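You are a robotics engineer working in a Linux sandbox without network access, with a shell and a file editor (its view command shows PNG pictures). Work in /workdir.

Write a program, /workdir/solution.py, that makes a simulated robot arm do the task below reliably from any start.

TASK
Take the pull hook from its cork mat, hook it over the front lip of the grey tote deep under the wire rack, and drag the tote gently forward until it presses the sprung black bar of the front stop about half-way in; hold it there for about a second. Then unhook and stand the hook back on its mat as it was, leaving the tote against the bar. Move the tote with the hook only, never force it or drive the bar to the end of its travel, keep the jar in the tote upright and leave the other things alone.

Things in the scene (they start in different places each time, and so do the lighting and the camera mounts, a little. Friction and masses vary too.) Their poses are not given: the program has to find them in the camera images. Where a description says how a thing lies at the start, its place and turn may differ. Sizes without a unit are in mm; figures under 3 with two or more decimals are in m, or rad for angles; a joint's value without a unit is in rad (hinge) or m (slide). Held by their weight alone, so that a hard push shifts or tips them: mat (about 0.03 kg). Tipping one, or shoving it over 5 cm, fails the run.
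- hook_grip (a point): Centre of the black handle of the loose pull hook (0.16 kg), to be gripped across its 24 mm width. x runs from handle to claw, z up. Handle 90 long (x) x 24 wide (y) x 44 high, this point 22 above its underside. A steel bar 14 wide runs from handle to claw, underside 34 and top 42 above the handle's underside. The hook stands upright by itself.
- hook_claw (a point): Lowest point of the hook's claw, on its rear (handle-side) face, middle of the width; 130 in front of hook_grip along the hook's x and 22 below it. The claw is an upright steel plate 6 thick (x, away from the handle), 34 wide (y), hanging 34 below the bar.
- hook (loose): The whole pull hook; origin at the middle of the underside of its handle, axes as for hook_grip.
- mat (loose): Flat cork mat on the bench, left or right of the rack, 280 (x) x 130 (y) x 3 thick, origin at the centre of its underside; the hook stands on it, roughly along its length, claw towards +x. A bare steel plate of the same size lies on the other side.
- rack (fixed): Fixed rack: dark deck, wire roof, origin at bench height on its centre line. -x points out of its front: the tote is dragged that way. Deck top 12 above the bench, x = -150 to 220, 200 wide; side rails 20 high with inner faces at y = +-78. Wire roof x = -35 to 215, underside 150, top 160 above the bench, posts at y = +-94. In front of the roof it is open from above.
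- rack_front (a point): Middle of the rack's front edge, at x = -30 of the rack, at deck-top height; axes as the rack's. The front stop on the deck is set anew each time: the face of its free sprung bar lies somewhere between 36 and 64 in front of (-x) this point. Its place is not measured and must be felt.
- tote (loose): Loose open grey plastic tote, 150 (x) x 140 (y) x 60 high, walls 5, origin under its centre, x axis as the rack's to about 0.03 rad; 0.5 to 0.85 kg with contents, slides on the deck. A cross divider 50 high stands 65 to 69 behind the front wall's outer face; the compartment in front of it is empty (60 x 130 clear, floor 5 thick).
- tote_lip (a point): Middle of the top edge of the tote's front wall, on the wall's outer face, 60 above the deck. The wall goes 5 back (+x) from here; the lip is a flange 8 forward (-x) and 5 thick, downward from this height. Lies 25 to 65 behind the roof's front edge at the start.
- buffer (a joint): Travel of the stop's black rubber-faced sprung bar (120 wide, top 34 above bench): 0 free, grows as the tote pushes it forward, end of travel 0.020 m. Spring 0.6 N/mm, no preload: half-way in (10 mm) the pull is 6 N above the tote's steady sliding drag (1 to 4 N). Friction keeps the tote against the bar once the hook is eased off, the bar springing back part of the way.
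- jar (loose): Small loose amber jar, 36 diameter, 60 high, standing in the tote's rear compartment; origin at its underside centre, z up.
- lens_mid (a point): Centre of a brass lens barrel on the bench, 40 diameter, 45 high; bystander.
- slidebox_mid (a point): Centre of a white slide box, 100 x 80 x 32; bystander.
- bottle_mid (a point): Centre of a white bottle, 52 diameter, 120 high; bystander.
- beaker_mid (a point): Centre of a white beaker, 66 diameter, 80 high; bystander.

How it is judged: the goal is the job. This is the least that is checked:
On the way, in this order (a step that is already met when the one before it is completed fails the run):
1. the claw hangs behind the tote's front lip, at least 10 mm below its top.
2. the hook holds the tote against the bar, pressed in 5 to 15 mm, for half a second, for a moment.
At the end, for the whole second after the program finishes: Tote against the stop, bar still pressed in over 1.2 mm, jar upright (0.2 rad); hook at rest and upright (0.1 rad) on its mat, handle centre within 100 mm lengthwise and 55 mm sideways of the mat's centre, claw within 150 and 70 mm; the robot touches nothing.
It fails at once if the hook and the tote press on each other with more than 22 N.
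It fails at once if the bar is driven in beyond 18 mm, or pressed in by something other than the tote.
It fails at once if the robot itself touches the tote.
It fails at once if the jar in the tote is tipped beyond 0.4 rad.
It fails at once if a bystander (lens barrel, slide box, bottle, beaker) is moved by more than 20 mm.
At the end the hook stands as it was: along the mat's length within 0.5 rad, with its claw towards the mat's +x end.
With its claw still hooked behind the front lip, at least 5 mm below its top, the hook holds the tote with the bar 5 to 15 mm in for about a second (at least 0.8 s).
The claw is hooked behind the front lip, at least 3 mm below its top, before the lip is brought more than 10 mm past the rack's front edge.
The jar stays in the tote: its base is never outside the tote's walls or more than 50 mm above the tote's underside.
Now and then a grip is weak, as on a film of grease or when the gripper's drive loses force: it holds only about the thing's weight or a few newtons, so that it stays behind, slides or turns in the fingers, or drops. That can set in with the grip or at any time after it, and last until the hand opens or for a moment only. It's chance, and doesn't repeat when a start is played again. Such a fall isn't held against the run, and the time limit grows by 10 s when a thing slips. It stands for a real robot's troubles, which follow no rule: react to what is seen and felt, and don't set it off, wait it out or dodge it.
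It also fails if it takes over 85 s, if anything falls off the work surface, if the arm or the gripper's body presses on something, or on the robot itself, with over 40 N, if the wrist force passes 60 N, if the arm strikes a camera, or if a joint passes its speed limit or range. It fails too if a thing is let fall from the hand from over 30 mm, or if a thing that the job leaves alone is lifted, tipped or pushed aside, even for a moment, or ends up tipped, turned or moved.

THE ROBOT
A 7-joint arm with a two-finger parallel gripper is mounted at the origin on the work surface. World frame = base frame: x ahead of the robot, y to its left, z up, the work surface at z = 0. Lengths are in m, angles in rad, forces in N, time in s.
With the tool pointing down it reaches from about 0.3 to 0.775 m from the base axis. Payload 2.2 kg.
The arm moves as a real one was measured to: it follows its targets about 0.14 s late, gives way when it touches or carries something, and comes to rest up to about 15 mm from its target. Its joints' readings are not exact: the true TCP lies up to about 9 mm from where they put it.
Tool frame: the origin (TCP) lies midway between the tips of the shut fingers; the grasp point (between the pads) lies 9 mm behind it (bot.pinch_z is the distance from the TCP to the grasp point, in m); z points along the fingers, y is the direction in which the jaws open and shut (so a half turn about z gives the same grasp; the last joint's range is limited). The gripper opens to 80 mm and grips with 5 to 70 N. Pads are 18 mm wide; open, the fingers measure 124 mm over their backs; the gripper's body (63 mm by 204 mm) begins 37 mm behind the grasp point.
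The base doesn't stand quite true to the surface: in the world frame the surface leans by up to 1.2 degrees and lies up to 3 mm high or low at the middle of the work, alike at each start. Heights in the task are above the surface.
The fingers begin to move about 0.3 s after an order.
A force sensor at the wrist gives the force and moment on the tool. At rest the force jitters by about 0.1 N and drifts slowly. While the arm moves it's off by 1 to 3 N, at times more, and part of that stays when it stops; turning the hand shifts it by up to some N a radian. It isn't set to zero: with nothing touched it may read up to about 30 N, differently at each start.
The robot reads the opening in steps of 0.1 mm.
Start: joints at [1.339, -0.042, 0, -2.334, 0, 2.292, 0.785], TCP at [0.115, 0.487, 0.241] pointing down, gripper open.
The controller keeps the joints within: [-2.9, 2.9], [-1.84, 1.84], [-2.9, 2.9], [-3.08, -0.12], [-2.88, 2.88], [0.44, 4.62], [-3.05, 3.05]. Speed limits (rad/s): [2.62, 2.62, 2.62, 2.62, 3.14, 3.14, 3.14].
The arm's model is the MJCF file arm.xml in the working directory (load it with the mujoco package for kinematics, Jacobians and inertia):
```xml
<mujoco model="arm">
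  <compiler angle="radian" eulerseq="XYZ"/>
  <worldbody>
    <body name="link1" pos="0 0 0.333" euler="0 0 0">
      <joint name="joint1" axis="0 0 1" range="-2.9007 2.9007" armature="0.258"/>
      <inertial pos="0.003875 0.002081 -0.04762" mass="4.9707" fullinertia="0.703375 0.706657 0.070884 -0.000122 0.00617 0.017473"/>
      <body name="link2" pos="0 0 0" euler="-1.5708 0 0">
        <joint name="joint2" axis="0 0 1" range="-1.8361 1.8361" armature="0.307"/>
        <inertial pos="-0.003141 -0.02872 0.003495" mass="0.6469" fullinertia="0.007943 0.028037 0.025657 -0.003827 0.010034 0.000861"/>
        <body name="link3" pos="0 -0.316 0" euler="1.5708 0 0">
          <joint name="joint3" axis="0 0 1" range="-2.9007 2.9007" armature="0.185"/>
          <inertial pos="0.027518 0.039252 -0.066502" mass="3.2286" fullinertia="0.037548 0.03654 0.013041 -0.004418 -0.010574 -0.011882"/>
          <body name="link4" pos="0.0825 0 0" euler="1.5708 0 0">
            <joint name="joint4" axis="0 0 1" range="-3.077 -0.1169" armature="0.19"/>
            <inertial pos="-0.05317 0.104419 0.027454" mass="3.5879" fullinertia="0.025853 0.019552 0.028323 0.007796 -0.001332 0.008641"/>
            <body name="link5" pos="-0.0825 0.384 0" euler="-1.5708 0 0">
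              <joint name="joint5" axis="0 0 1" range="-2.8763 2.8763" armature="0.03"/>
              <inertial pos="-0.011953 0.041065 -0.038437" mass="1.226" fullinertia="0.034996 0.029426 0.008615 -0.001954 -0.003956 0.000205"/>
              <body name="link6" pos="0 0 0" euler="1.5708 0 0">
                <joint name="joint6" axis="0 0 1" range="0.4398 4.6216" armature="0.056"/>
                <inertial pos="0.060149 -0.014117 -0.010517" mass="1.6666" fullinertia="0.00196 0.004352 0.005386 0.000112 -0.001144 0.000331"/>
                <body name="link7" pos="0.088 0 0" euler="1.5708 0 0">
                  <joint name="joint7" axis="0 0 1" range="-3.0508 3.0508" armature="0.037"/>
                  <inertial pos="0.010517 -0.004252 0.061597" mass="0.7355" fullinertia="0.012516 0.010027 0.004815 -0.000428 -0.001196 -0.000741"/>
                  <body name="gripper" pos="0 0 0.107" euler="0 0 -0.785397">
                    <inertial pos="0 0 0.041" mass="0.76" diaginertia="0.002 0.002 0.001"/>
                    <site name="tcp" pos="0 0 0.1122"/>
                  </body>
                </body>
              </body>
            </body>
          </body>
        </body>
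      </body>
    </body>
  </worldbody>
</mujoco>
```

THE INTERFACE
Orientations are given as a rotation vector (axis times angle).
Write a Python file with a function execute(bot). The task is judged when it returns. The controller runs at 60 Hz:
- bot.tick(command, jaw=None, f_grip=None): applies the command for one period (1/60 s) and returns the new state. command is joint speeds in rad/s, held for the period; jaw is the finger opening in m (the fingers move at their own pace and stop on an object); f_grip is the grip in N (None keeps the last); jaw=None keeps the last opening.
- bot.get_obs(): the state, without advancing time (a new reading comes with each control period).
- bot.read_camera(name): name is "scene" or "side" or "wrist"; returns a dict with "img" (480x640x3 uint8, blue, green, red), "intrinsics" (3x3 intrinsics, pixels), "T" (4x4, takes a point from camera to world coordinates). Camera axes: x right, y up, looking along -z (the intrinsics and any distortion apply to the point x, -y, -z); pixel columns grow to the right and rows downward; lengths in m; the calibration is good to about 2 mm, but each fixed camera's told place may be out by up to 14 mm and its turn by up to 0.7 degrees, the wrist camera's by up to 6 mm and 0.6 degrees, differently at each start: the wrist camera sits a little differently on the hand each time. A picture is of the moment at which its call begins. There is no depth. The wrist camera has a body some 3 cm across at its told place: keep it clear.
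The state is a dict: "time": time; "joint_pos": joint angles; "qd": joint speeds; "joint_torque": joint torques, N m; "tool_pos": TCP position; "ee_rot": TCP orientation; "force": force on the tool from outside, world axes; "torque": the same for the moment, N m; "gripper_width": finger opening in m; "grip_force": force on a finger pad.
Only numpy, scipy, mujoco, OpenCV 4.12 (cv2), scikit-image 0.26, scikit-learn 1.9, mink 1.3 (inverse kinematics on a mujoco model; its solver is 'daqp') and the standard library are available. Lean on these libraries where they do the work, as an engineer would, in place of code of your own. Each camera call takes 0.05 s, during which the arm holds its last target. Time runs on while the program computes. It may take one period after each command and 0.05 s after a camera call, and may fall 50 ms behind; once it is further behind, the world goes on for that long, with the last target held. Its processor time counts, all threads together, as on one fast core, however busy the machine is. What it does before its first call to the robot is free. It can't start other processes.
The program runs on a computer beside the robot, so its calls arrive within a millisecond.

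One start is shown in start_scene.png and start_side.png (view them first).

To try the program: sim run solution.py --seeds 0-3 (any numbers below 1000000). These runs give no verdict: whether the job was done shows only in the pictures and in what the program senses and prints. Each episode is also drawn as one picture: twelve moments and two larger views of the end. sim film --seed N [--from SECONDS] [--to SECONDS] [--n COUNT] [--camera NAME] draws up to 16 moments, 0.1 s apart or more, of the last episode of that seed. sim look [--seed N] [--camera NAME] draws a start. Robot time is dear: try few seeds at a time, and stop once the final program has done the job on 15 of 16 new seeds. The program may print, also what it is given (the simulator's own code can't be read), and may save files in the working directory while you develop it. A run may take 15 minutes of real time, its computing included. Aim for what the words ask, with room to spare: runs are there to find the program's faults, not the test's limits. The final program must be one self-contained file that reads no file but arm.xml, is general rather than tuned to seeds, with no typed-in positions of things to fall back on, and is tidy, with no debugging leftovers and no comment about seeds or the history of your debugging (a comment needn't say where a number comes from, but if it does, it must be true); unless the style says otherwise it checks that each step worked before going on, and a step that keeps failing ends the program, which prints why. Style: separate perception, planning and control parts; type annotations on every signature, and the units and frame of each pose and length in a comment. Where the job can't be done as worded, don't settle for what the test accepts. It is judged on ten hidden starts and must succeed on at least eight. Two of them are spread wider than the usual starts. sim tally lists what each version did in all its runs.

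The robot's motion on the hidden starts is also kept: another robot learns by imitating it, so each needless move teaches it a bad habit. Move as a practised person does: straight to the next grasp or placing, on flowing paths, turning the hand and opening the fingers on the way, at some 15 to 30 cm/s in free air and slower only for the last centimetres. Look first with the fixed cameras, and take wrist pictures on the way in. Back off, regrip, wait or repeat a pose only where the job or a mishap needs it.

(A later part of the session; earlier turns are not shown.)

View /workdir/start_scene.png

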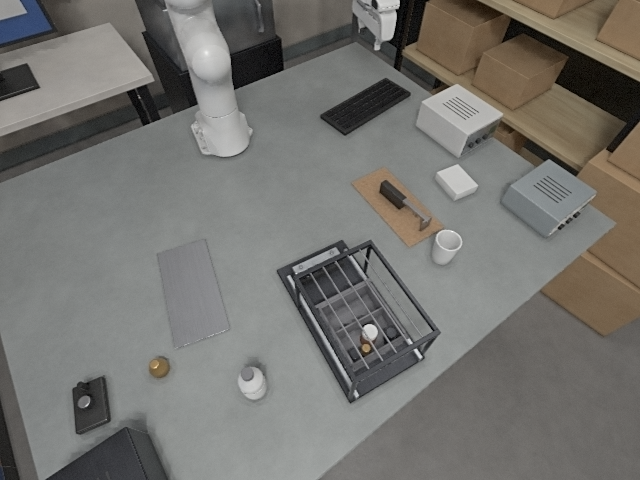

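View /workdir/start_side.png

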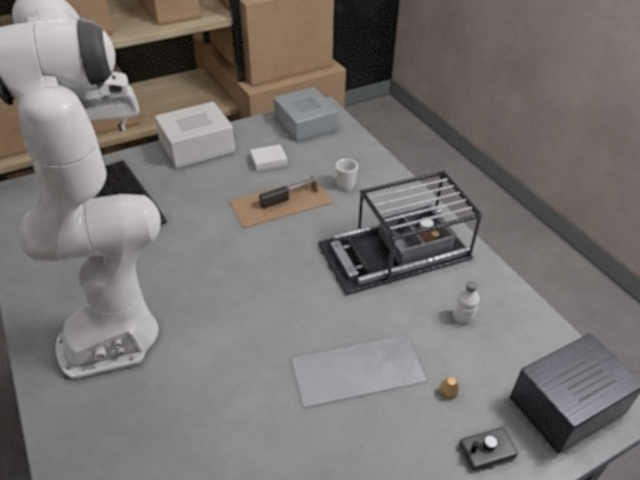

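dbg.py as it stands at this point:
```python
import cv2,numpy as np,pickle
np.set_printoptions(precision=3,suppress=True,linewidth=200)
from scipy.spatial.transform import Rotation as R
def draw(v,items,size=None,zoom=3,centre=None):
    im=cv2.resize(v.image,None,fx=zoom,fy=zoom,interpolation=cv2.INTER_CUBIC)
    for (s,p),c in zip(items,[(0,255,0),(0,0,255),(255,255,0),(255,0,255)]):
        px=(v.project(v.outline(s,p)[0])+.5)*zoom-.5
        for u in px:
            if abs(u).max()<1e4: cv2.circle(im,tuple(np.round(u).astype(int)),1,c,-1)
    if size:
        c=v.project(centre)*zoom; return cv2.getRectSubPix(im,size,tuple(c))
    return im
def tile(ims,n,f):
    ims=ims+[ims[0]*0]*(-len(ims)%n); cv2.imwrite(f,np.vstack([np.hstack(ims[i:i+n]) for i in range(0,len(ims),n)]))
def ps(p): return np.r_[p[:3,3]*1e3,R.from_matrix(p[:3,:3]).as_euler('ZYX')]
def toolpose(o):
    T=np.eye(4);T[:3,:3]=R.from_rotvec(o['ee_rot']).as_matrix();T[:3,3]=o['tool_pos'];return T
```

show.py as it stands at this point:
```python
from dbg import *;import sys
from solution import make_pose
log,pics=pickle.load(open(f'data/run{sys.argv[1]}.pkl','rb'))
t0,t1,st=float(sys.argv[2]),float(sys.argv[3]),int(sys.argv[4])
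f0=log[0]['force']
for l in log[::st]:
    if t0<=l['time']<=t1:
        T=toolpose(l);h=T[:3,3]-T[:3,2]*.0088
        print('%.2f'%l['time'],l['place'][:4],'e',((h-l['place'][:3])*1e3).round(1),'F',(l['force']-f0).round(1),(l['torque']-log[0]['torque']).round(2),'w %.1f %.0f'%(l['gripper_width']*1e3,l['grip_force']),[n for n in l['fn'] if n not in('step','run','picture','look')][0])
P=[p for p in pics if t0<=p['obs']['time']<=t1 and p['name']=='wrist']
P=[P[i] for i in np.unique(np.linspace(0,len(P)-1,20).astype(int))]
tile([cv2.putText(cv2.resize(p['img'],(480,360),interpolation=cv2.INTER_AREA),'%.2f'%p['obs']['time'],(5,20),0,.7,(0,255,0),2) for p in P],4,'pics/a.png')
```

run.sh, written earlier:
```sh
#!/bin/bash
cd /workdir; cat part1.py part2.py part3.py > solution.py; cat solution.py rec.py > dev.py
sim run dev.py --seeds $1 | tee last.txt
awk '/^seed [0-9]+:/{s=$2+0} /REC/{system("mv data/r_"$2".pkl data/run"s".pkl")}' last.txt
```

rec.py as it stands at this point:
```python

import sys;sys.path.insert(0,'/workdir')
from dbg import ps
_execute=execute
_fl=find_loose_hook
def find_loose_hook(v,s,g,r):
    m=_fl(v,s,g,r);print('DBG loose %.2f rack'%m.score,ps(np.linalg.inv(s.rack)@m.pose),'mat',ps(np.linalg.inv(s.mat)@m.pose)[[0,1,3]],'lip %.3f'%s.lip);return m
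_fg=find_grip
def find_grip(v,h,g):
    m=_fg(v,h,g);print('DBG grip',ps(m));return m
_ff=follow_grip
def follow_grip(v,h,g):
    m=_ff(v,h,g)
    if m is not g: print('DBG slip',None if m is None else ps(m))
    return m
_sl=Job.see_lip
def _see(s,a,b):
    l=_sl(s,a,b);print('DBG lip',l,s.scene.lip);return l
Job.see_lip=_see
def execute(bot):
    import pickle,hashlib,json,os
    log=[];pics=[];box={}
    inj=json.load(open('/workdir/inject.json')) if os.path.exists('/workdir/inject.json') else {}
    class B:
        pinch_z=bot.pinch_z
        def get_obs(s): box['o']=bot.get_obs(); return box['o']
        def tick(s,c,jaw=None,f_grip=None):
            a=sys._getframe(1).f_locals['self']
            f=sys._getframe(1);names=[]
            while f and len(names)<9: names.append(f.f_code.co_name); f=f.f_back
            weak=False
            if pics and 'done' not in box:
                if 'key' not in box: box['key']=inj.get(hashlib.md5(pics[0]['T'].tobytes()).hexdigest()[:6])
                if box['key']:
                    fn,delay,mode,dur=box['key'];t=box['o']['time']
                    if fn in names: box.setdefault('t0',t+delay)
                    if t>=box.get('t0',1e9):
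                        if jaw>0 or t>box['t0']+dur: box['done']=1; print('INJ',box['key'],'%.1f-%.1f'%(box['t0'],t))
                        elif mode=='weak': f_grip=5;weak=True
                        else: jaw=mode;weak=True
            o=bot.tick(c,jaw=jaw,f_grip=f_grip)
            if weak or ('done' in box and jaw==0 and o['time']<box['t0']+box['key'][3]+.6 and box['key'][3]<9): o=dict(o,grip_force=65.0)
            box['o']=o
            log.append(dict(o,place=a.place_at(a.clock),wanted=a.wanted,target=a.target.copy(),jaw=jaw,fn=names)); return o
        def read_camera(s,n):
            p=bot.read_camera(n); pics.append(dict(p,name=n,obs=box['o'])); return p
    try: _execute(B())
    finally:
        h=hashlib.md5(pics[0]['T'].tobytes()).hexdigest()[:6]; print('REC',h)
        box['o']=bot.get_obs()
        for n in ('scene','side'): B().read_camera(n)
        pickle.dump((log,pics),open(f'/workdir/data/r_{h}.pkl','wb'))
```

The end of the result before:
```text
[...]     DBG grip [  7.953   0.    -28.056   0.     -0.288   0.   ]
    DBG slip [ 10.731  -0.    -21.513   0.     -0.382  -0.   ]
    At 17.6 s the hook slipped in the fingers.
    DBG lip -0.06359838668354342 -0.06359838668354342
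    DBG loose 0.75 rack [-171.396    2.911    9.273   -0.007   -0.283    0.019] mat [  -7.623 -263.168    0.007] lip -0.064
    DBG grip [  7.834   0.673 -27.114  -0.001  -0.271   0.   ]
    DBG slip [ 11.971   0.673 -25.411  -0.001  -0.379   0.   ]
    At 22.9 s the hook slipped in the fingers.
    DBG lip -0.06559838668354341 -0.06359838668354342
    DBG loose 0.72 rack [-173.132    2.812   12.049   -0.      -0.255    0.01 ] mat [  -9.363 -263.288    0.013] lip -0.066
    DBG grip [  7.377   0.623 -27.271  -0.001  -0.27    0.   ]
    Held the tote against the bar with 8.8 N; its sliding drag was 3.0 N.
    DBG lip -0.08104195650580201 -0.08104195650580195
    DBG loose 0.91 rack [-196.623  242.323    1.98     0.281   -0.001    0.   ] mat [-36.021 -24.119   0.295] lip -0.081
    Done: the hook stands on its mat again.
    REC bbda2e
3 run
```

```bash
cd /workdir && rm -f data/r_*.pkl; sed -i 's/pickle.dump((log,pics),/pickle.dump((log,pics if len(pics)<100 else pics[:90]+pics[-6:]),/' rec.py; ls -laS data | head -4; sim film --seed 9 --from 10 --to 19 --n 16 --camera side
```

```text
total 1099496
-rw-r--r-- 1 agent agent 67108864 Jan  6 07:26 run9.pkl
-rw-r--r-- 1 agent agent 65120881 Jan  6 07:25 run8.pkl
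-rw-r--r-- 1 agent agent 63140471 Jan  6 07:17 run3.pkl
picture: /workdir/pics/part_1_9.png
```

View /workdir/pics/part_1_9.png

```bash
cd /workdir && sed -i 's/pics if len(pics)<100 else pics\[:90\]+pics\[-6:\]/pics if len(pics)<64 else pics[:3]+[dict(p,img=p["img"][:1,:1]) if p["obs"]["time"]<float(inj.get("from",0)) else p for p in pics[3:]][:int(inj.get("n",58))]+pics[-2:]/' rec.py; echo '{"bbda2e":["press_stop",2.0,0.0242,99],"from":9,"n":75}' > inject.json; ./run.sh 9 | grep -v drawn; python - <<'E'
from dbg import *
log,pics=pickle.load(open('data/run9.pkl','rb'))
F=np.array([l['force']-log[0]['force'] for l in log]);n=np.linalg.norm(F,axis=1)
for l,f,k in zip(log[::3],F[::3],n[::3]):
    if k>11: print('%.2f'%l['time'],f.round(1),l['place'][:5],l['gripper_width'],l['fn'][1:4])
E
```

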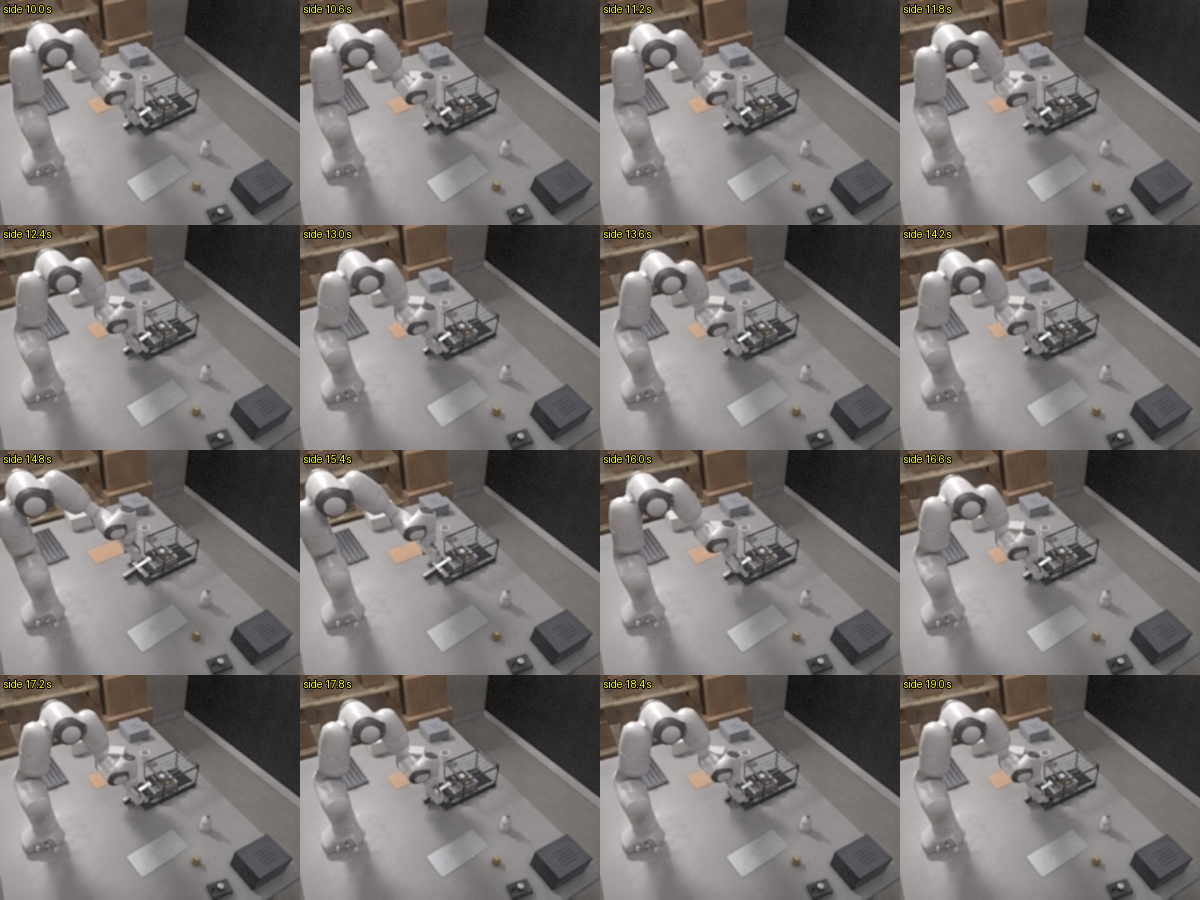

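```text
seed 9: ran (24.72 s, 0.37 s of it while the program computed)
  peaks (forces smoothed over 0.04 s; joint_speed as a share of its limit): {'wrist_N': 8.3, 'joint_speed': 0.82}
  printed:
    DBG grip [  0.672  -0.15  -28.817  -0.001   0.003  -0.   ]
    At 4.1 s the grip went weak.
    DBG slip [ -0.399  -0.149 -33.957  -0.001   0.023  -0.   ]
    DBG loose 0.78 rack [-178.781  232.846    1.853    0.282   -0.      -0.003] mat [-35.637 -22.411   0.301] lip -0.005
    DBG grip [  0.585   0.429 -28.227  -0.002  -0.002  -0.   ]
    DBG slip None
    At 15.1 s the hook was no longer to be seen in the fingers.
    DBG slip [ 18.491   0.427 -47.59   -0.002   0.649  -0.001]
    DBG lip -0.06329409526089083 -0.06929409526089092
    INJ ['press_stop', 2.0, 0.0242, 99] 14.7-20.7
    DBG loose 0.25 rack [-181.175 -100.737    4.604   -0.016   -0.038   -0.01 ] mat [ -15.892 -367.114   -0.001] lip -0.063
    DBG loose 0.41 rack [ -96.507 -103.637    4.383    0.013   -0.038    0.001] mat [  68.808 -368.805    0.027] lip -0.063
    Stopped: the hook is not to be seen standing upright; it may have fallen over.
    REC bbda2e
1 run
```

```bash
cd /workdir && cat > forces.py <<'E'
from dbg import *;import sys
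log,pics=pickle.load(open(f'data/run{sys.argv[1]}.pkl','rb'))
F=np.array([l['force']-log[0]['force'] for l in log]);n=np.linalg.norm(F,axis=1)
for l,f,k in zip(log[::2],F[::2],n[::2]):
    if k>float(sys.argv[2]): print('%.2f'%l['time'],f.round(1),l['place'][:5],'%.4f'%l['gripper_width'],l['fn'][1:4])
E
echo '{"bbda2e":["press_stop",2.0,0.03,0.3],"from":9,"n":75}' > inject.json; ./run.sh 9 | grep -v drawn; python forces.py 9 11; python show.py 9 12.5 17 9 | cut -c1-150
```

View /workdir/pics/a.png

```text
seed 9: ran (44.94 s, 0.92 s of it while the program computed)
  peaks (forces smoothed over 0.04 s; joint_speed as a share of its limit): {'wrist_N': 27.56, 'joint_speed': 0.82}
  printed:
    DBG grip [  0.545  -0.243 -28.827  -0.001   0.004  -0.   ]
    INJ ['press_stop', 2.0, 0.03, 0.3] 9.4-9.7
    At 9.8 s the hook fell out of the fingers.
    DBG lip -0.06320823260626643 -0.06820823260626648
    DBG loose 0.74 rack [-178.925    1.268   10.799    0.002   -0.259    0.015] mat [ -15.122 -264.884    0.015] lip -0.063
    DBG grip [  7.47    0.    -28.168   0.     -0.268   0.   ]
    DBG slip [ 11.178   0.    -21.735  -0.     -0.385   0.   ]
    At 14.2 s the hook slipped in the fingers.
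    DBG lip -0.06320823260626643 -0.06320823260626643
    DBG loose 0.74 rack [-172.297    2.079   10.528   -0.003   -0.27     0.005] mat [  -8.505 -263.989    0.01 ] lip -0.063
    DBG grip [  7.432   0.    -28.352   0.     -0.273   0.   ]
    DBG slip [ 10.944  -0.    -22.575   0.     -0.38   -0.   ]
    At 19.6 s the hook slipped in the fingers.
    DBG lip -0.062208232606266387 -0.06320823260626643
    DBG loose 0.73 rack [-171.817    2.671    9.874   -0.008   -0.277    0.001] mat [  -8.032 -263.392    0.005] lip -0.062
    DBG grip [  7.235   0.    -28.416   0.     -0.271   0.   ]
    DBG slip [ 11.533  -0.    -24.73    0.     -0.379  -0.   ]
    At 24.8 s the hook slipped in the fingers.
    DBG lip -0.062208232606266387 -0.062208232606266387
    DBG loose 0.72 rack [-172.324    3.189   10.588   -0.011   -0.269    0.005] mat [  -8.546 -262.88     0.002] lip -0.062
    DBG grip [  7.25    0.    -28.399   0.     -0.272   0.   ]
    DBG slip [ 11.549  -0.    -24.387   0.     -0.382  -0.   ]
    At 30.0 s the hook slipped in the fingers.
    DBG lip -0.062208232606266387 -0.062208232606266387
    DBG loose 0.76 rack [-171.217    4.67     9.078   -0.012   -0.286    0.02 ] mat [  -7.456 -261.387    0.001] lip -0.062
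    DBG grip [  7.263   0.    -28.401   0.     -0.273   0.   ]
    DBG slip [ 11.484  -0.    -24.487   0.     -0.381  -0.   ]
    At 35.3 s the hook slipped in the fingers.
    DBG lip -0.062208232606266387 -0.062208232606266387
    DBG loose 0.75 rack [-171.85     4.75     9.979   -0.011   -0.276    0.002] mat [  -8.092 -261.314    0.002] lip -0.062
    DBG grip [  7.441   0.66  -27.205  -0.001  -0.269   0.   ]
    DBG slip [ 11.781   0.66  -25.331  -0.001  -0.379   0.   ]
    At 40.5 s the hook slipped in the fingers.
    DBG lip -0.062208232606266387 -0.062208232606266387
    DBG loose 0.74 rack [-172.277    5.357   10.573   -0.008   -0.269    0.004] mat [  -8.526 -260.711    0.005] lip -0.062
    Stopped: too many mishaps in a row.
    REC bbda2e
1 run
15.43 [-8.1 -0.3  8. ] [0.469 0.02  0.047 0.082 0.048] 0.0236 ['press_down', 'rest_on_tote', 'recover']
15.47 [-9.3 -0.4  9.3] [0.469 0.02  0.046 0.082 0.048] 0.0236 ['press_down', 'rest_on_tote', 'recover']
15.50 [-9.5 -0.5  9.5] [0.469 0.02  0.046 0.082 0.048] 0.0236 ['press_down', 'rest_on_tote', 'recover']
15.53 [-8.4 -1.9 10.2] [0.467 0.02  0.048 0.083 0.05 ] 0.0236 ['wait', 'let_go', 'recover']
20.21 [-10.7  -0.7   3.8] [0.473 0.021 0.052 0.078 0.055] 0.0236 ['finish', 'rest_on_tote', 'recover']
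20.24 [-11.7  -0.7   3.6] [0.473 0.021 0.052 0.078 0.055] 0.0236 ['finish', 'rest_on_tote', 'recover']
20.27 [-12.8  -0.7   3.7] [0.474 0.022 0.052 0.078 0.055] 0.0236 ['finish', 'rest_on_tote', 'recover']
20.31 [-13.7  -0.9   4. ] [0.474 0.022 0.052 0.078 0.055] 0.0236 ['finish', 'rest_on_tote', 'recover']
20.34 [-14.6  -0.8   4. ] [0.475 0.022 0.052 0.078 0.055] 0.0236 ['finish', 'rest_on_tote', 'recover']
20.38 [-15.3  -0.7   4. ] [0.475 0.022 0.052 0.078 0.055] 0.0236 ['finish', 'rest_on_tote', 'recover']
20.41 [-15.9  -0.8   4.3] [0.475 0.022 0.052 0.078 0.055] 0.0236 ['finish', 'rest_on_tote', 'recover']
20.44 [-16.2  -0.8   4.2] [0.475 0.022 0.052 0.078 0.055] 0.0236 ['finish', 'rest_on_tote', 'recover']
20.48 [-16.1  -0.9   4. ] [0.475 0.022 0.052 0.078 0.055] 0.0236 ['finish', 'rest_on_tote', 'recover']
20.51 [-16.   -0.9   4.2] [0.475 0.022 0.052 0.078 0.055] 0.0236 ['finish', 'rest_on_tote', 'recover']
20.54 [-16.4  -1.    4.7] [0.475 0.022 0.052 0.078 0.055] 0.0236 ['press_down', 'rest_on_tote', 'recover']
20.57 [-16.5  -0.9   8.3] [0.475 0.022 0.052 0.078 0.055] 0.0236 ['press_down', 'rest_on_tote', 'recover']
20.61 [-17.9  -0.9   9.1] [0.475 0.022 0.051 0.078 0.055] 0.0236 ['press_down', 'rest_on_tote', 'recover']
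20.64 [-19.3  -1.1  10.9] [0.475 0.022 0.051 0.078 0.055] 0.0236 ['press_down', 'rest_on_tote', 'recover']
20.68 [-20.5  -1.   12.3] [0.475 0.022 0.05  0.078 0.055] 0.0236 ['press_down', 'rest_on_tote', 'recover']
20.71 [-21.6  -1.2  13.2] [0.475 0.022 0.05  0.078 0.055] 0.0236 ['press_down', 'rest_on_tote', 'recover']
20.74 [-22.6  -1.3  13.9] [0.475 0.022 0.049 0.078 0.055] 0.0236 ['press_down', 'rest_on_tote', 'recover']
20.77 [-23.6  -1.5  15.2] [0.468 0.021 0.051 0.077 0.067] 0.0236 ['wait', 'let_go', 'recover']
20.81 [-13.9  -0.6   9.8] [0.468 0.021 0.051 0.077 0.067] 0.0236 ['wait', 'let_go', 'recover']
20.84 [-12.4  -0.6   8.2] [0.468 0.021 0.051 0.077 0.067] 0.0236 ['wait', 'let_go', 'recover']
20.88 [-12.7  -0.7   8.5] [0.468 0.021 0.051 0.077 0.067] 0.0236 ['wait', 'let_go', 'recover']
20.91 [-12.7  -0.7   8.6] [0.468 0.021 0.051 0.077 0.067] 0.0236 ['wait', 'let_go', 'recover']
20.94 [-12.7  -0.8   8.5] [0.468 0.021 0.051 0.077 0.067] 0.0236 ['wait', 'let_go', 'recover']
20.98 [-12.5  -0.8   8.6] [0.468 0.021 0.051 0.077 0.067] 0.0236 ['wait', 'let_go', 'recover']
21.01 [-12.6  -0.8   8.4] [0.468 0.021 0.051 0.077 0.067] 0.0236 ['wait', 'let_go', 'recover']
21.04 [-12.6  -0.8   8.4] [0.468 0.021 0.051 0.077 0.067] 0.0236 ['wait', 'let_go', 'recover']
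25.38 [-10.3  -0.1   4. ] [0.47  0.022 0.052 0.075 0.055] 0.0236 ['finish', 'rest_on_tote', 'recover']
25.48 [-10.6  -0.5   3.7] [0.472 0.022 0.052 0.075 0.055] 0.0236 ['finish', 'rest_on_tote', 'recover']
25.51 [-11.8  -0.5   3.7] [0.473 0.022 0.052 0.075 0.055] 0.0236 ['finish', 'rest_on_tote', 'recover']
25.54 [-12.7  -0.6   3.6] [0.474 0.022 0.052 0.075 0.055] 0.0236 ['finish', 'rest_on_tote', 'recover']
25.57 [-13.5  -0.7   3.8] [0.474 0.022 0.052 0.075 0.055] 0.0236 ['finish', 'rest_on_tote', 'recover']
25.61 [-14.4  -0.7   4.1] [0.475 0.022 0.052 0.075 0.055] 0.0236 ['finish', 'rest_on_tote', 'recover']
25.64 [-15.1  -0.6   4.1] [0.475 0.022 0.052 0.075 0.055] 0.0236 ['finish', 'rest_on_tote', 'recover']
25.68 [-15.7  -0.9   4.3] [0.475 0.022 0.052 0.075 0.055] 0.0236 ['finish', 'rest_on_tote', 'recover']
25.71 [-16.   -0.7   4.2] [0.475 0.022 0.052 0.075 0.055] 0.0236 ['finish', 'rest_on_tote', 'recover']
25.74 [-16.   -0.7   4.2] [0.475 0.022 0.052 0.075 0.055] 0.0236 ['finish', 'rest_on_tote', 'recover']
25.77 [-15.9  -0.8   4.2] [0.475 0.022 0.052 0.075 0.055] 0.0236 ['finish', 'rest_on_tote', 'recover']
25.81 [-16.2  -0.8   4.6] [0.475 0.022 0.052 0.075 0.055] 0.0236 ['press_down', 'rest_on_tote', 'recover']
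25.84 [-16.3  -0.8   7.4] [0.475 0.022 0.052 0.075 0.055] 0.0236 ['press_down', 'rest_on_tote', 'recover']
25.88 [-18.2  -1.1   9.5] [0.475 0.022 0.052 0.075 0.055] 0.0236 ['press_down', 'rest_on_tote', 'recover']
25.91 [-19.6  -1.1  10.7] [0.475 0.022 0.051 0.075 0.055] 0.0236 ['press_down', 'rest_on_tote', 'recover']
25.94 [-20.6  -1.4  11.8] [0.475 0.022 0.051 0.075 0.055] 0.0236 ['press_down', 'rest_on_tote', 'recover']
25.98 [-21.6  -1.3  13.2] [0.475 0.022 0.05  0.075 0.055] 0.0236 ['press_down', 'rest_on_tote', 'recover']
26.01 [-22.4  -1.3  13.6] [0.475 0.022 0.05  0.075 0.055] 0.0236 ['press_down', 'rest_on_tote', 'recover']
26.04 [-23.7  -1.6  15.2] [0.468 0.022 0.051 0.074 0.066] 0.0236 ['wait', 'let_go', 'recover']
26.07 [-14.2  -0.8  10.2] [0.468 0.022 0.051 0.074 0.066] 0.0236 ['wait', 'let_go', 'recover']
26.11 [-12.9  -0.7   8.4] [0.468 0.022 0.051 0.074 0.066] 0.0236 ['wait', 'let_go', 'recover']
26.14 [-13.   -0.8   8.6] [0.468 0.022 0.051 0.074 0.066] 0.0236 ['wait', 'let_go', 'recover']
26.18 [-13.   -0.6   8.5] [0.468 0.022 0.051 0.074 0.066] 0.0236 ['wait', 'let_go', 'recover']
26.21 [-13.1  -0.8   8.6] [0.468 0.022 0.051 0.074 0.066] 0.0236 ['wait', 'let_go', 'recover']
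26.24 [-13.1  -0.8   8.6] [0.468 0.022 0.051 0.074 0.066] 0.0236 ['wait', 'let_go', 'recover']
26.27 [-13.1  -0.8   8.5] [0.468 0.022 0.051 0.074 0.066] 0.0236 ['wait', 'let_go', 'recover']
26.31 [-13.   -0.7   8.5] [0.468 0.022 0.051 0.074 0.066] 0.0236 ['wait', 'let_go', 'recover']
30.68 [-10.4  -0.6   3.5] [0.472 0.022 0.052 0.072 0.055] 0.0236 ['finish', 'rest_on_tote', 'recover']
30.71 [-11.5  -0.6   3.6] [0.473 0.022 0.052 0.072 0.055] 0.0236 ['finish', 'rest_on_tote', 'recover']
30.74 [-12.6  -0.7   3.6] [0.474 0.022 0.052 0.072 0.055] 0.0236 ['finish', 'rest_on_tote', 'recover']
30.77 [-13.5  -0.7   3.7] [0.474 0.022 0.052 0.072 0.055] 0.0236 ['finish', 'rest_on_tote', 'recover']
30.81 [-14.3  -0.7   3.9] [0.475 0.022 0.052 0.072 0.055] 0.0236 ['finish', 'rest_on_tote', 'recover']
30.84 [-15.   -0.7   3.9] [0.475 0.022 0.052 0.072 0.055] 0.0236 ['finish', 'rest_on_tote', 'recover']
30.88 [-15.8  -0.9   4.2] [0.475 0.023 0.052 0.072 0.055] 0.0236 ['finish', 'rest_on_tote', 'recover']
30.91 [-15.9  -0.8   4.2] [0.475 0.023 0.052 0.072 0.055] 0.0236 ['finish', 'rest_on_tote', 'recover']
30.94 [-15.8  -0.8   4.1] [0.475 0.023 0.052 0.072 0.055] 0.0236 ['finish', 'rest_on_tote', 'recover']
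30.98 [-15.8  -0.7   4.1] [0.475 0.023 0.052 0.072 0.055] 0.0236 ['finish', 'rest_on_tote', 'recover']
31.01 [-16.1  -0.9   4.6] [0.475 0.023 0.052 0.072 0.055] 0.0236 ['press_down', 'rest_on_tote', 'recover']
31.04 [-16.1  -0.6   8. ] [0.475 0.023 0.052 0.072 0.055] 0.0236 ['press_down', 'rest_on_tote', 'recover']
31.07 [-17.8  -0.8   9.5] [0.475 0.023 0.051 0.072 0.055] 0.0236 ['press_down', 'rest_on_tote', 'recover']
31.11 [-19.6  -1.1  11.4] [0.475 0.023 0.051 0.072 0.055] 0.0236 ['press_down', 'rest_on_tote', 'recover']
31.14 [-20.4  -1.   11.4] [0.475 0.023 0.05  0.072 0.055] 0.0236 ['press_down', 'rest_on_tote', 'recover']
31.18 [-21.6  -1.1  12.6] [0.475 0.023 0.05  0.072 0.055] 0.0236 ['press_down', 'rest_on_tote', 'recover']
31.21 [-22.6  -1.   13.9] [0.475 0.023 0.049 0.072 0.055] 0.0236 ['press_down', 'rest_on_tote', 'recover']
31.24 [-23.5  -0.9  14.9] [0.468 0.022 0.051 0.074 0.066] 0.0236 ['wait', 'let_go', 'recover']
31.27 [-14.4  -0.5  10.4] [0.468 0.022 0.051 0.074 0.066] 0.0236 ['wait', 'let_go', 'recover']
31.31 [-13.2  -0.5   8.3] [0.468 0.022 0.051 0.074 0.066] 0.0236 ['wait', 'let_go', 'recover']
31.34 [-13.5  -0.7   8.7] [0.468 0.022 0.051 0.074 0.066] 0.0236 ['wait', 'let_go', 'recover']
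31.38 [-13.4  -0.6   8.7] [0.468 0.022 0.051 0.074 0.066] 0.0236 ['wait', 'let_go', 'recover']
31.41 [-13.5  -0.5   8.7] [0.468 0.022 0.051 0.074 0.066] 0.0236 ['wait', 'let_go', 'recover']
31.44 [-13.5  -0.7   8.6] [0.468 0.022 0.051 0.074 0.066] 0.0236 ['wait', 'let_go', 'recover']
31.48 [-13.5  -0.6   8.6] [0.468 0.022 0.051 0.074 0.066] 0.0236 ['wait', 'let_go', 'recover']
31.51 [-13.5  -0.6   8.7] [0.468 0.022 0.051 0.074 0.066] 0.0236 ['wait', 'let_go', 'recover']
35.62 [-11.1  -0.9   0.1] [0.467 0.023 0.052 0.072 0.055] 0.0236 ['finish', 'rest_on_tote', 'recover']
35.86 [-10.5  -0.4   3.6] [0.471 0.023 0.052 0.072 0.055] 0.0236 ['finish', 'rest_on_tote', 'recover']
35.89 [-10.6  -0.4   3.9] [0.472 0.023 0.052 0.072 0.055] 0.0236 ['finish', 'rest_on_tote', 'recover']
35.92 [-11.1  -0.4   4.1] [0.472 0.023 0.052 0.072 0.055] 0.0236 ['finish', 'rest_on_tote', 'recover']
35.96 [-12.2  -0.5   4. ] [0.473 0.023 0.052 0.072 0.055] 0.0236 ['finish', 'rest_on_tote', 'recover']
35.99 [-13.2  -0.5   4.1] [0.474 0.023 0.052 0.072 0.055] 0.0236 ['finish', 'rest_on_tote', 'recover']
36.02 [-14.   -0.5   4.2] [0.474 0.023 0.052 0.072 0.055] 0.0236 ['finish', 'rest_on_tote', 'recover']
36.06 [-14.6  -0.7   4.2] [0.474 0.023 0.052 0.072 0.055] 0.0236 ['finish', 'rest_on_tote', 'recover']
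36.09 [-15.5  -0.9   4.3] [0.475 0.023 0.052 0.072 0.055] 0.0236 ['finish', 'rest_on_tote', 'recover']
36.12 [-16.1  -0.9   4.4] [0.475 0.023 0.052 0.072 0.055] 0.0236 ['finish', 'rest_on_tote', 'recover']
36.16 [-16.2  -0.8   4.4] [0.475 0.023 0.052 0.072 0.055] 0.0236 ['finish', 'rest_on_tote', 'recover']
36.19 [-16.3  -0.7   4.4] [0.475 0.023 0.052 0.072 0.055] 0.0236 ['finish', 'rest_on_tote', 'recover']
36.23 [-16.3  -0.7   4.3] [0.475 0.023 0.052 0.072 0.055] 0.0236 ['finish', 'rest_on_tote', 'recover']
36.26 [-16.6  -0.9   4.7] [0.475 0.023 0.052 0.072 0.055] 0.0236 ['press_down', 'rest_on_tote', 'recover']
36.29 [-16.3  -0.6   7.9] [0.475 0.023 0.052 0.072 0.055] 0.0236 ['press_down', 'rest_on_tote', 'recover']
36.33 [-18.   -0.9   9.4] [0.475 0.023 0.051 0.072 0.055] 0.0236 ['press_down', 'rest_on_tote', 'recover']
36.36 [-19.7  -1.   10.6] [0.475 0.023 0.051 0.072 0.055] 0.0236 ['press_down', 'rest_on_tote', 'recover']
36.39 [-20.6  -1.2  12.1] [0.475 0.023 0.05  0.072 0.055] 0.0236 ['press_down', 'rest_on_tote', 'recover']
36.42 [-21.6  -1.5  13.3] [0.475 0.023 0.05  0.072 0.055] 0.0236 ['press_down', 'rest_on_tote', 'recover']
36.46 [-22.9  -1.7  14.4] [0.475 0.023 0.049 0.072 0.055] 0.0236 ['press_down', 'rest_on_tote', 'recover']
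36.49 [-23.9  -1.4  15.8] [0.468 0.023 0.051 0.075 0.067] 0.0236 ['wait', 'let_go', 'recover']
36.52 [-14.2  -0.7  10.3] [0.468 0.023 0.051 0.075 0.067] 0.0236 ['wait', 'let_go', 'recover']
36.56 [-13.   -0.7   8.5] [0.468 0.023 0.051 0.075 0.067] 0.0236 ['wait', 'let_go', 'recover']
36.59 [-13.1  -0.9   8.7] [0.468 0.023 0.051 0.075 0.067] 0.0236 ['wait', 'let_go', 'recover']
36.62 [-13.1  -0.8   8.6] [0.468 0.023 0.051 0.075 0.067] 0.0236 ['wait', 'let_go', 'recover']
36.66 [-13.1  -0.8   8.7] [0.468 0.023 0.051 0.075 0.067] 0.0236 ['wait', 'let_go', 'recover']
36.69 [-13.   -0.8   8.7] [0.468 0.023 0.051 0.075 0.067] 0.0236 ['wait', 'let_go', 'recover']
36.73 [-13.2  -0.8   8.6] [0.468 0.023 0.051 0.075 0.067] 0.0236 ['wait', 'let_go', 'recover']
36.76 [-13.1  -0.8   8.5] [0.468 0.023 0.051 0.075 0.067] 0.0236 ['wait', 'let_go', 'recover']
41.17 [-10.4  -0.4   4.1] [0.472 0.023 0.052 0.073 0.054] 0.0236 ['finish', 'rest_on_tote', 'recover']
41.21 [-11.7  -0.4   4.2] [0.473 0.024 0.052 0.073 0.054] 0.0236 ['finish', 'rest_on_tote', 'recover']
41.24 [-12.7  -0.6   4.1] [0.474 0.024 0.052 0.073 0.054] 0.0236 ['finish', 'rest_on_tote', 'recover']
41.27 [-13.6  -0.6   4.1] [0.474 0.024 0.052 0.073 0.054] 0.0236 ['finish', 'rest_on_tote', 'recover']
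41.31 [-14.4  -0.7   4.4] [0.474 0.024 0.052 0.073 0.054] 0.0236 ['finish', 'rest_on_tote', 'recover']
41.34 [-15.   -0.8   4.3] [0.475 0.024 0.052 0.073 0.054] 0.0236 ['finish', 'rest_on_tote', 'recover']
41.38 [-15.7  -0.8   4.4] [0.475 0.024 0.052 0.073 0.054] 0.0236 ['finish', 'rest_on_tote', 'recover']
41.41 [-16.1  -0.7   4.4] [0.475 0.024 0.052 0.073 0.054] 0.0236 ['finish', 'rest_on_tote', 'recover']
41.44 [-16.1  -0.6   4.5] [0.475 0.024 0.052 0.073 0.054] 0.0236 ['finish', 'rest_on_tote', 'recover']
41.48 [-15.9  -0.5   4.4] [0.475 0.024 0.052 0.073 0.054] 0.0236 ['finish', 'rest_on_tote', 'recover']
41.51 [-16.2  -0.5   4.9] [0.475 0.024 0.052 0.073 0.054] 0.0236 ['press_down', 'rest_on_tote', 'recover']
41.54 [-15.9  -0.2   7.8] [0.475 0.024 0.052 0.073 0.054] 0.0236 ['press_down', 'rest_on_tote', 'recover']
41.58 [-17.9  -0.6  10. ] [0.475 0.024 0.051 0.073 0.054] 0.0236 ['press_down', 'rest_on_tote', 'recover']
41.61 [-19.5  -0.6  11. ] [0.475 0.024 0.051 0.073 0.054] 0.0236 ['press_down', 'rest_on_tote', 'recover']
41.64 [-20.7  -0.5  12.4] [0.475 0.024 0.05  0.073 0.054] 0.0236 ['press_down', 'rest_on_tote', 'recover']
41.67 [-21.6  -0.6  13.4] [0.475 0.024 0.05  0.073 0.054] 0.0236 ['press_down', 'rest_on_tote', 'recover']
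41.71 [-22.4  -0.9  13.8] [0.475 0.024 0.049 0.073 0.054] 0.0236 ['press_down', 'rest_on_tote', 'recover']
41.74 [-23.7  -0.7  14.9] [0.475 0.024 0.049 0.073 0.054] 0.0236 ['press_down', 'rest_on_tote', 'recover']
41.77 [-23.1  -0.5  16. ] [0.468 0.024 0.05  0.076 0.066] 0.0236 ['wait', 'let_go', 'recover']
41.81 [-12.4  -0.1   9.4] [0.468 0.024 0.05  0.076 0.066] 0.0236 ['wait', 'let_go', 'recover']
41.84 [-13.5  -0.3   8.7] [0.468 0.024 0.05  0.076 0.066] 0.0236 ['wait', 'let_go', 'recover']
41.88 [-13.5  -0.2   8.8] [0.468 0.024 0.05  0.076 0.066] 0.0236 ['wait', 'let_go', 'recover']
41.91 [-13.6  -0.3   9. ] [0.468 0.024 0.05  0.076 0.066] 0.0236 ['wait', 'let_go', 'recover']
41.94 [-13.6  -0.3   9. ] [0.468 0.024 0.05  0.076 0.066] 0.0236 ['wait', 'let_go', 'recover']
41.98 [-13.6  -0.3   8.9] [0.468 0.024 0.05  0.076 0.066] 0.0236 ['wait', 'let_go', 'recover']
42.01 [-13.6  -0.2   8.9] [0.468 0.024 0.05  0.076 0.066] 0.0236 ['wait', 'let_go', 'recover']
42.04 [-13.6  -0.2   8.8] [0.468 0.024 0.05  0.076 0.066] 0.0236 ['wait', 'let_go', 'recover']
12.53 [0.459 0.02  0.112 0.082] e [-0.7 -0.5  0.2] F [-1.   0.1 -0.4] [-0.05  0.22 -0.09] w 60.0 0 follow
12.73 [0.459 0.02  0.087 0.082] e [-0.5 -0.4 -0.4] F [-0.7 -0.5 -1.1] [-0.05  0.18 -0.08] w 60.0 0 follow
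12.88 [0.459 0.02  0.069 0.082] e [ 0.8 -0.4  0.9] F [-0.   0.2 -0.2] [-0.04  0.09 -0.09] w 60.0 0 follow
13.03 [0.459 0.02  0.055 0.082] e [ 0.9 -0.4  0.6] F [-0.5  0.7 -0.8] [-0.04  0.13 -0.09] w 60.0 0 follow
13.18 [0.459 0.02  0.047 0.082] e [ 1.2 -0.3  0.7] F [-1.  -0.3 -0.4] [-0.04  0.13 -0.09] w 60.0 0 follow
13.33 [0.459 0.02  0.043 0.082] e [ 0.6 -0.4  0.6] F [-0.7 -0.  -0.3] [-0.04  0.13 -0.09] w 60.0 0 follow
13.48 [0.459 0.02  0.043 0.082] e [ 0.2 -0.3  0.2] F [-0.9  0.5 -0.6] [-0.04  0.14 -0.09] w 58.9 0 wait
13.63 [0.459 0.02  0.043 0.082] e [ 0.2 -0.3  0.2] F [-0.6  0.3 -0.3] [-0.04  0.13 -0.09] w 45.9 0 wait
13.78 [0.459 0.02  0.043 0.082] e [ 0.2 -0.3  0.2] F [-0.5  0.3 -0.2] [-0.03  0.12 -0.09] w 31.0 0 wait
13.98 [0.459 0.02  0.043 0.082] e [ 0.2 -0.3  0.1] F [-1.8 -0.1 -0.2] [-0.12  0.28 -0.04] w 23.6 65 follow
14.13 [0.46  0.02  0.046 0.082] e [ 4.7 -0.   1. ] F [-0.2  0.6 -1.6] [-0.04  0.06 -0.09] w 23.6 65 follow
14.33 [0.461 0.02  0.051 0.082] e [ 1.3 -0.   2.9] F [2.5 0.4 2.2] [-0.05 -0.09 -0.07] w 23.6 65 finish
14.58 [0.462 0.02  0.051 0.082] e [ 2.4  0.  -1.2] F [1.9 0.1 0.2] [-0.  -0.3 -0.1] w 23.6 65 finish
14.73 [0.464 0.02  0.051 0.082] e [-0.2 -0.2 -0.3] F [ 0.2  0.5 -1.6] [-0.04 -0.09 -0.09] w 23.6 65 finish
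14.88 [0.467 0.02  0.051 0.082] e [-1.7 -0.1 -0.4] F [-1.   0.4 -1.6] [-0.04  0.11 -0.08] w 23.6 65 finish
15.03 [0.469 0.02  0.051 0.082] e [-1.7 -0.1 -0.5] F [-3.4  0.2  0.1] [-0.05  0.59 -0.08] w 23.6 65 finish
15.18 [0.469 0.02  0.05  0.082] e [-1.9 -0.1 -0.2] F [-2.9  0.3  1.2] [-0.03  0.41 -0.07] w 23.6 65 press_down
15.33 [0.469 0.02  0.048 0.082] e [-1.8 -0.1  1.2] F [-5.4 -0.   4.5] [-0.07  0.79 -0.06] w 23.6 65 press_down
15.48 [0.469 0.02  0.046 0.082] e [-1.9 -0.1  2.7] F [-9.6 -0.3 10.3] [-0.11  1.46 -0.07] w 23.6 65 press_down
15.63 [0.467 0.02  0.048 0.083] e [-0.1 -0.  -0.3] F [-6.1 -1.1  4.2] [-0.25  0.71 -0.14] w 23.6 65 wait
15.78 [0.467 0.02  0.048 0.083] e [-0.1 -0.  -0.3] F [-6.1 -1.   4.3] [-0.25  0.72 -0.15] w 23.6 65 wait
15.93 [0.467 0.02  0.048 0.083] e [ 0.3  0.1 -0.1] F [-0.3  0.2 -0.2] [-0.04  0.05 -0.09] w 32.9 0 wait
16.08 [0.467 0.02  0.05  0.083] e [ 1.1  0.1 -0.9] F [-0.7  0.8 -1.1] [-0.04  0.07 -0.08] w 47.6 0 finish
16.23 [0.467 0.02  0.063 0.083] e [ 3.4  0.2 -1.3] F [-0.   0.1 -2.5] [-0.04  0.07 -0.08] w 59.0 0 finish
16.38 [0.467 0.02  0.091 0.083] e [4.2 0.2 0.9] F [ 0.7  1.7 -0.5] [-0.04  0.05 -0.09] w 60.0 0 finish
16.53 [0.467 0.02  0.128 0.083] e [2.8 0.  1.9] F [-0.4  0.7 -1.1] [-0.02  0.1  -0.1 ] w 60.0 0 finish
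16.68 [0.467 0.02  0.163 0.083] e [ 2.6 -0.1  4. ] F [0.  0.5 0.1] [-0.03  0.09 -0.09] w 60.0 0 finish
16.83 [0.467 0.02  0.188 0.083] e [ 0.1 -0.2  1.2] F [-0.2  0.3  0.7] [-0.03  0.06 -0.09] w 60.0 0 finish
16.98 [0.467 0.02  0.198 0.083] e [-0.8 -0.2 -0.8] F [-0.4  0.  -0.1] [-0.03  0.06 -0.1 ] w 60.0 0 finish
```

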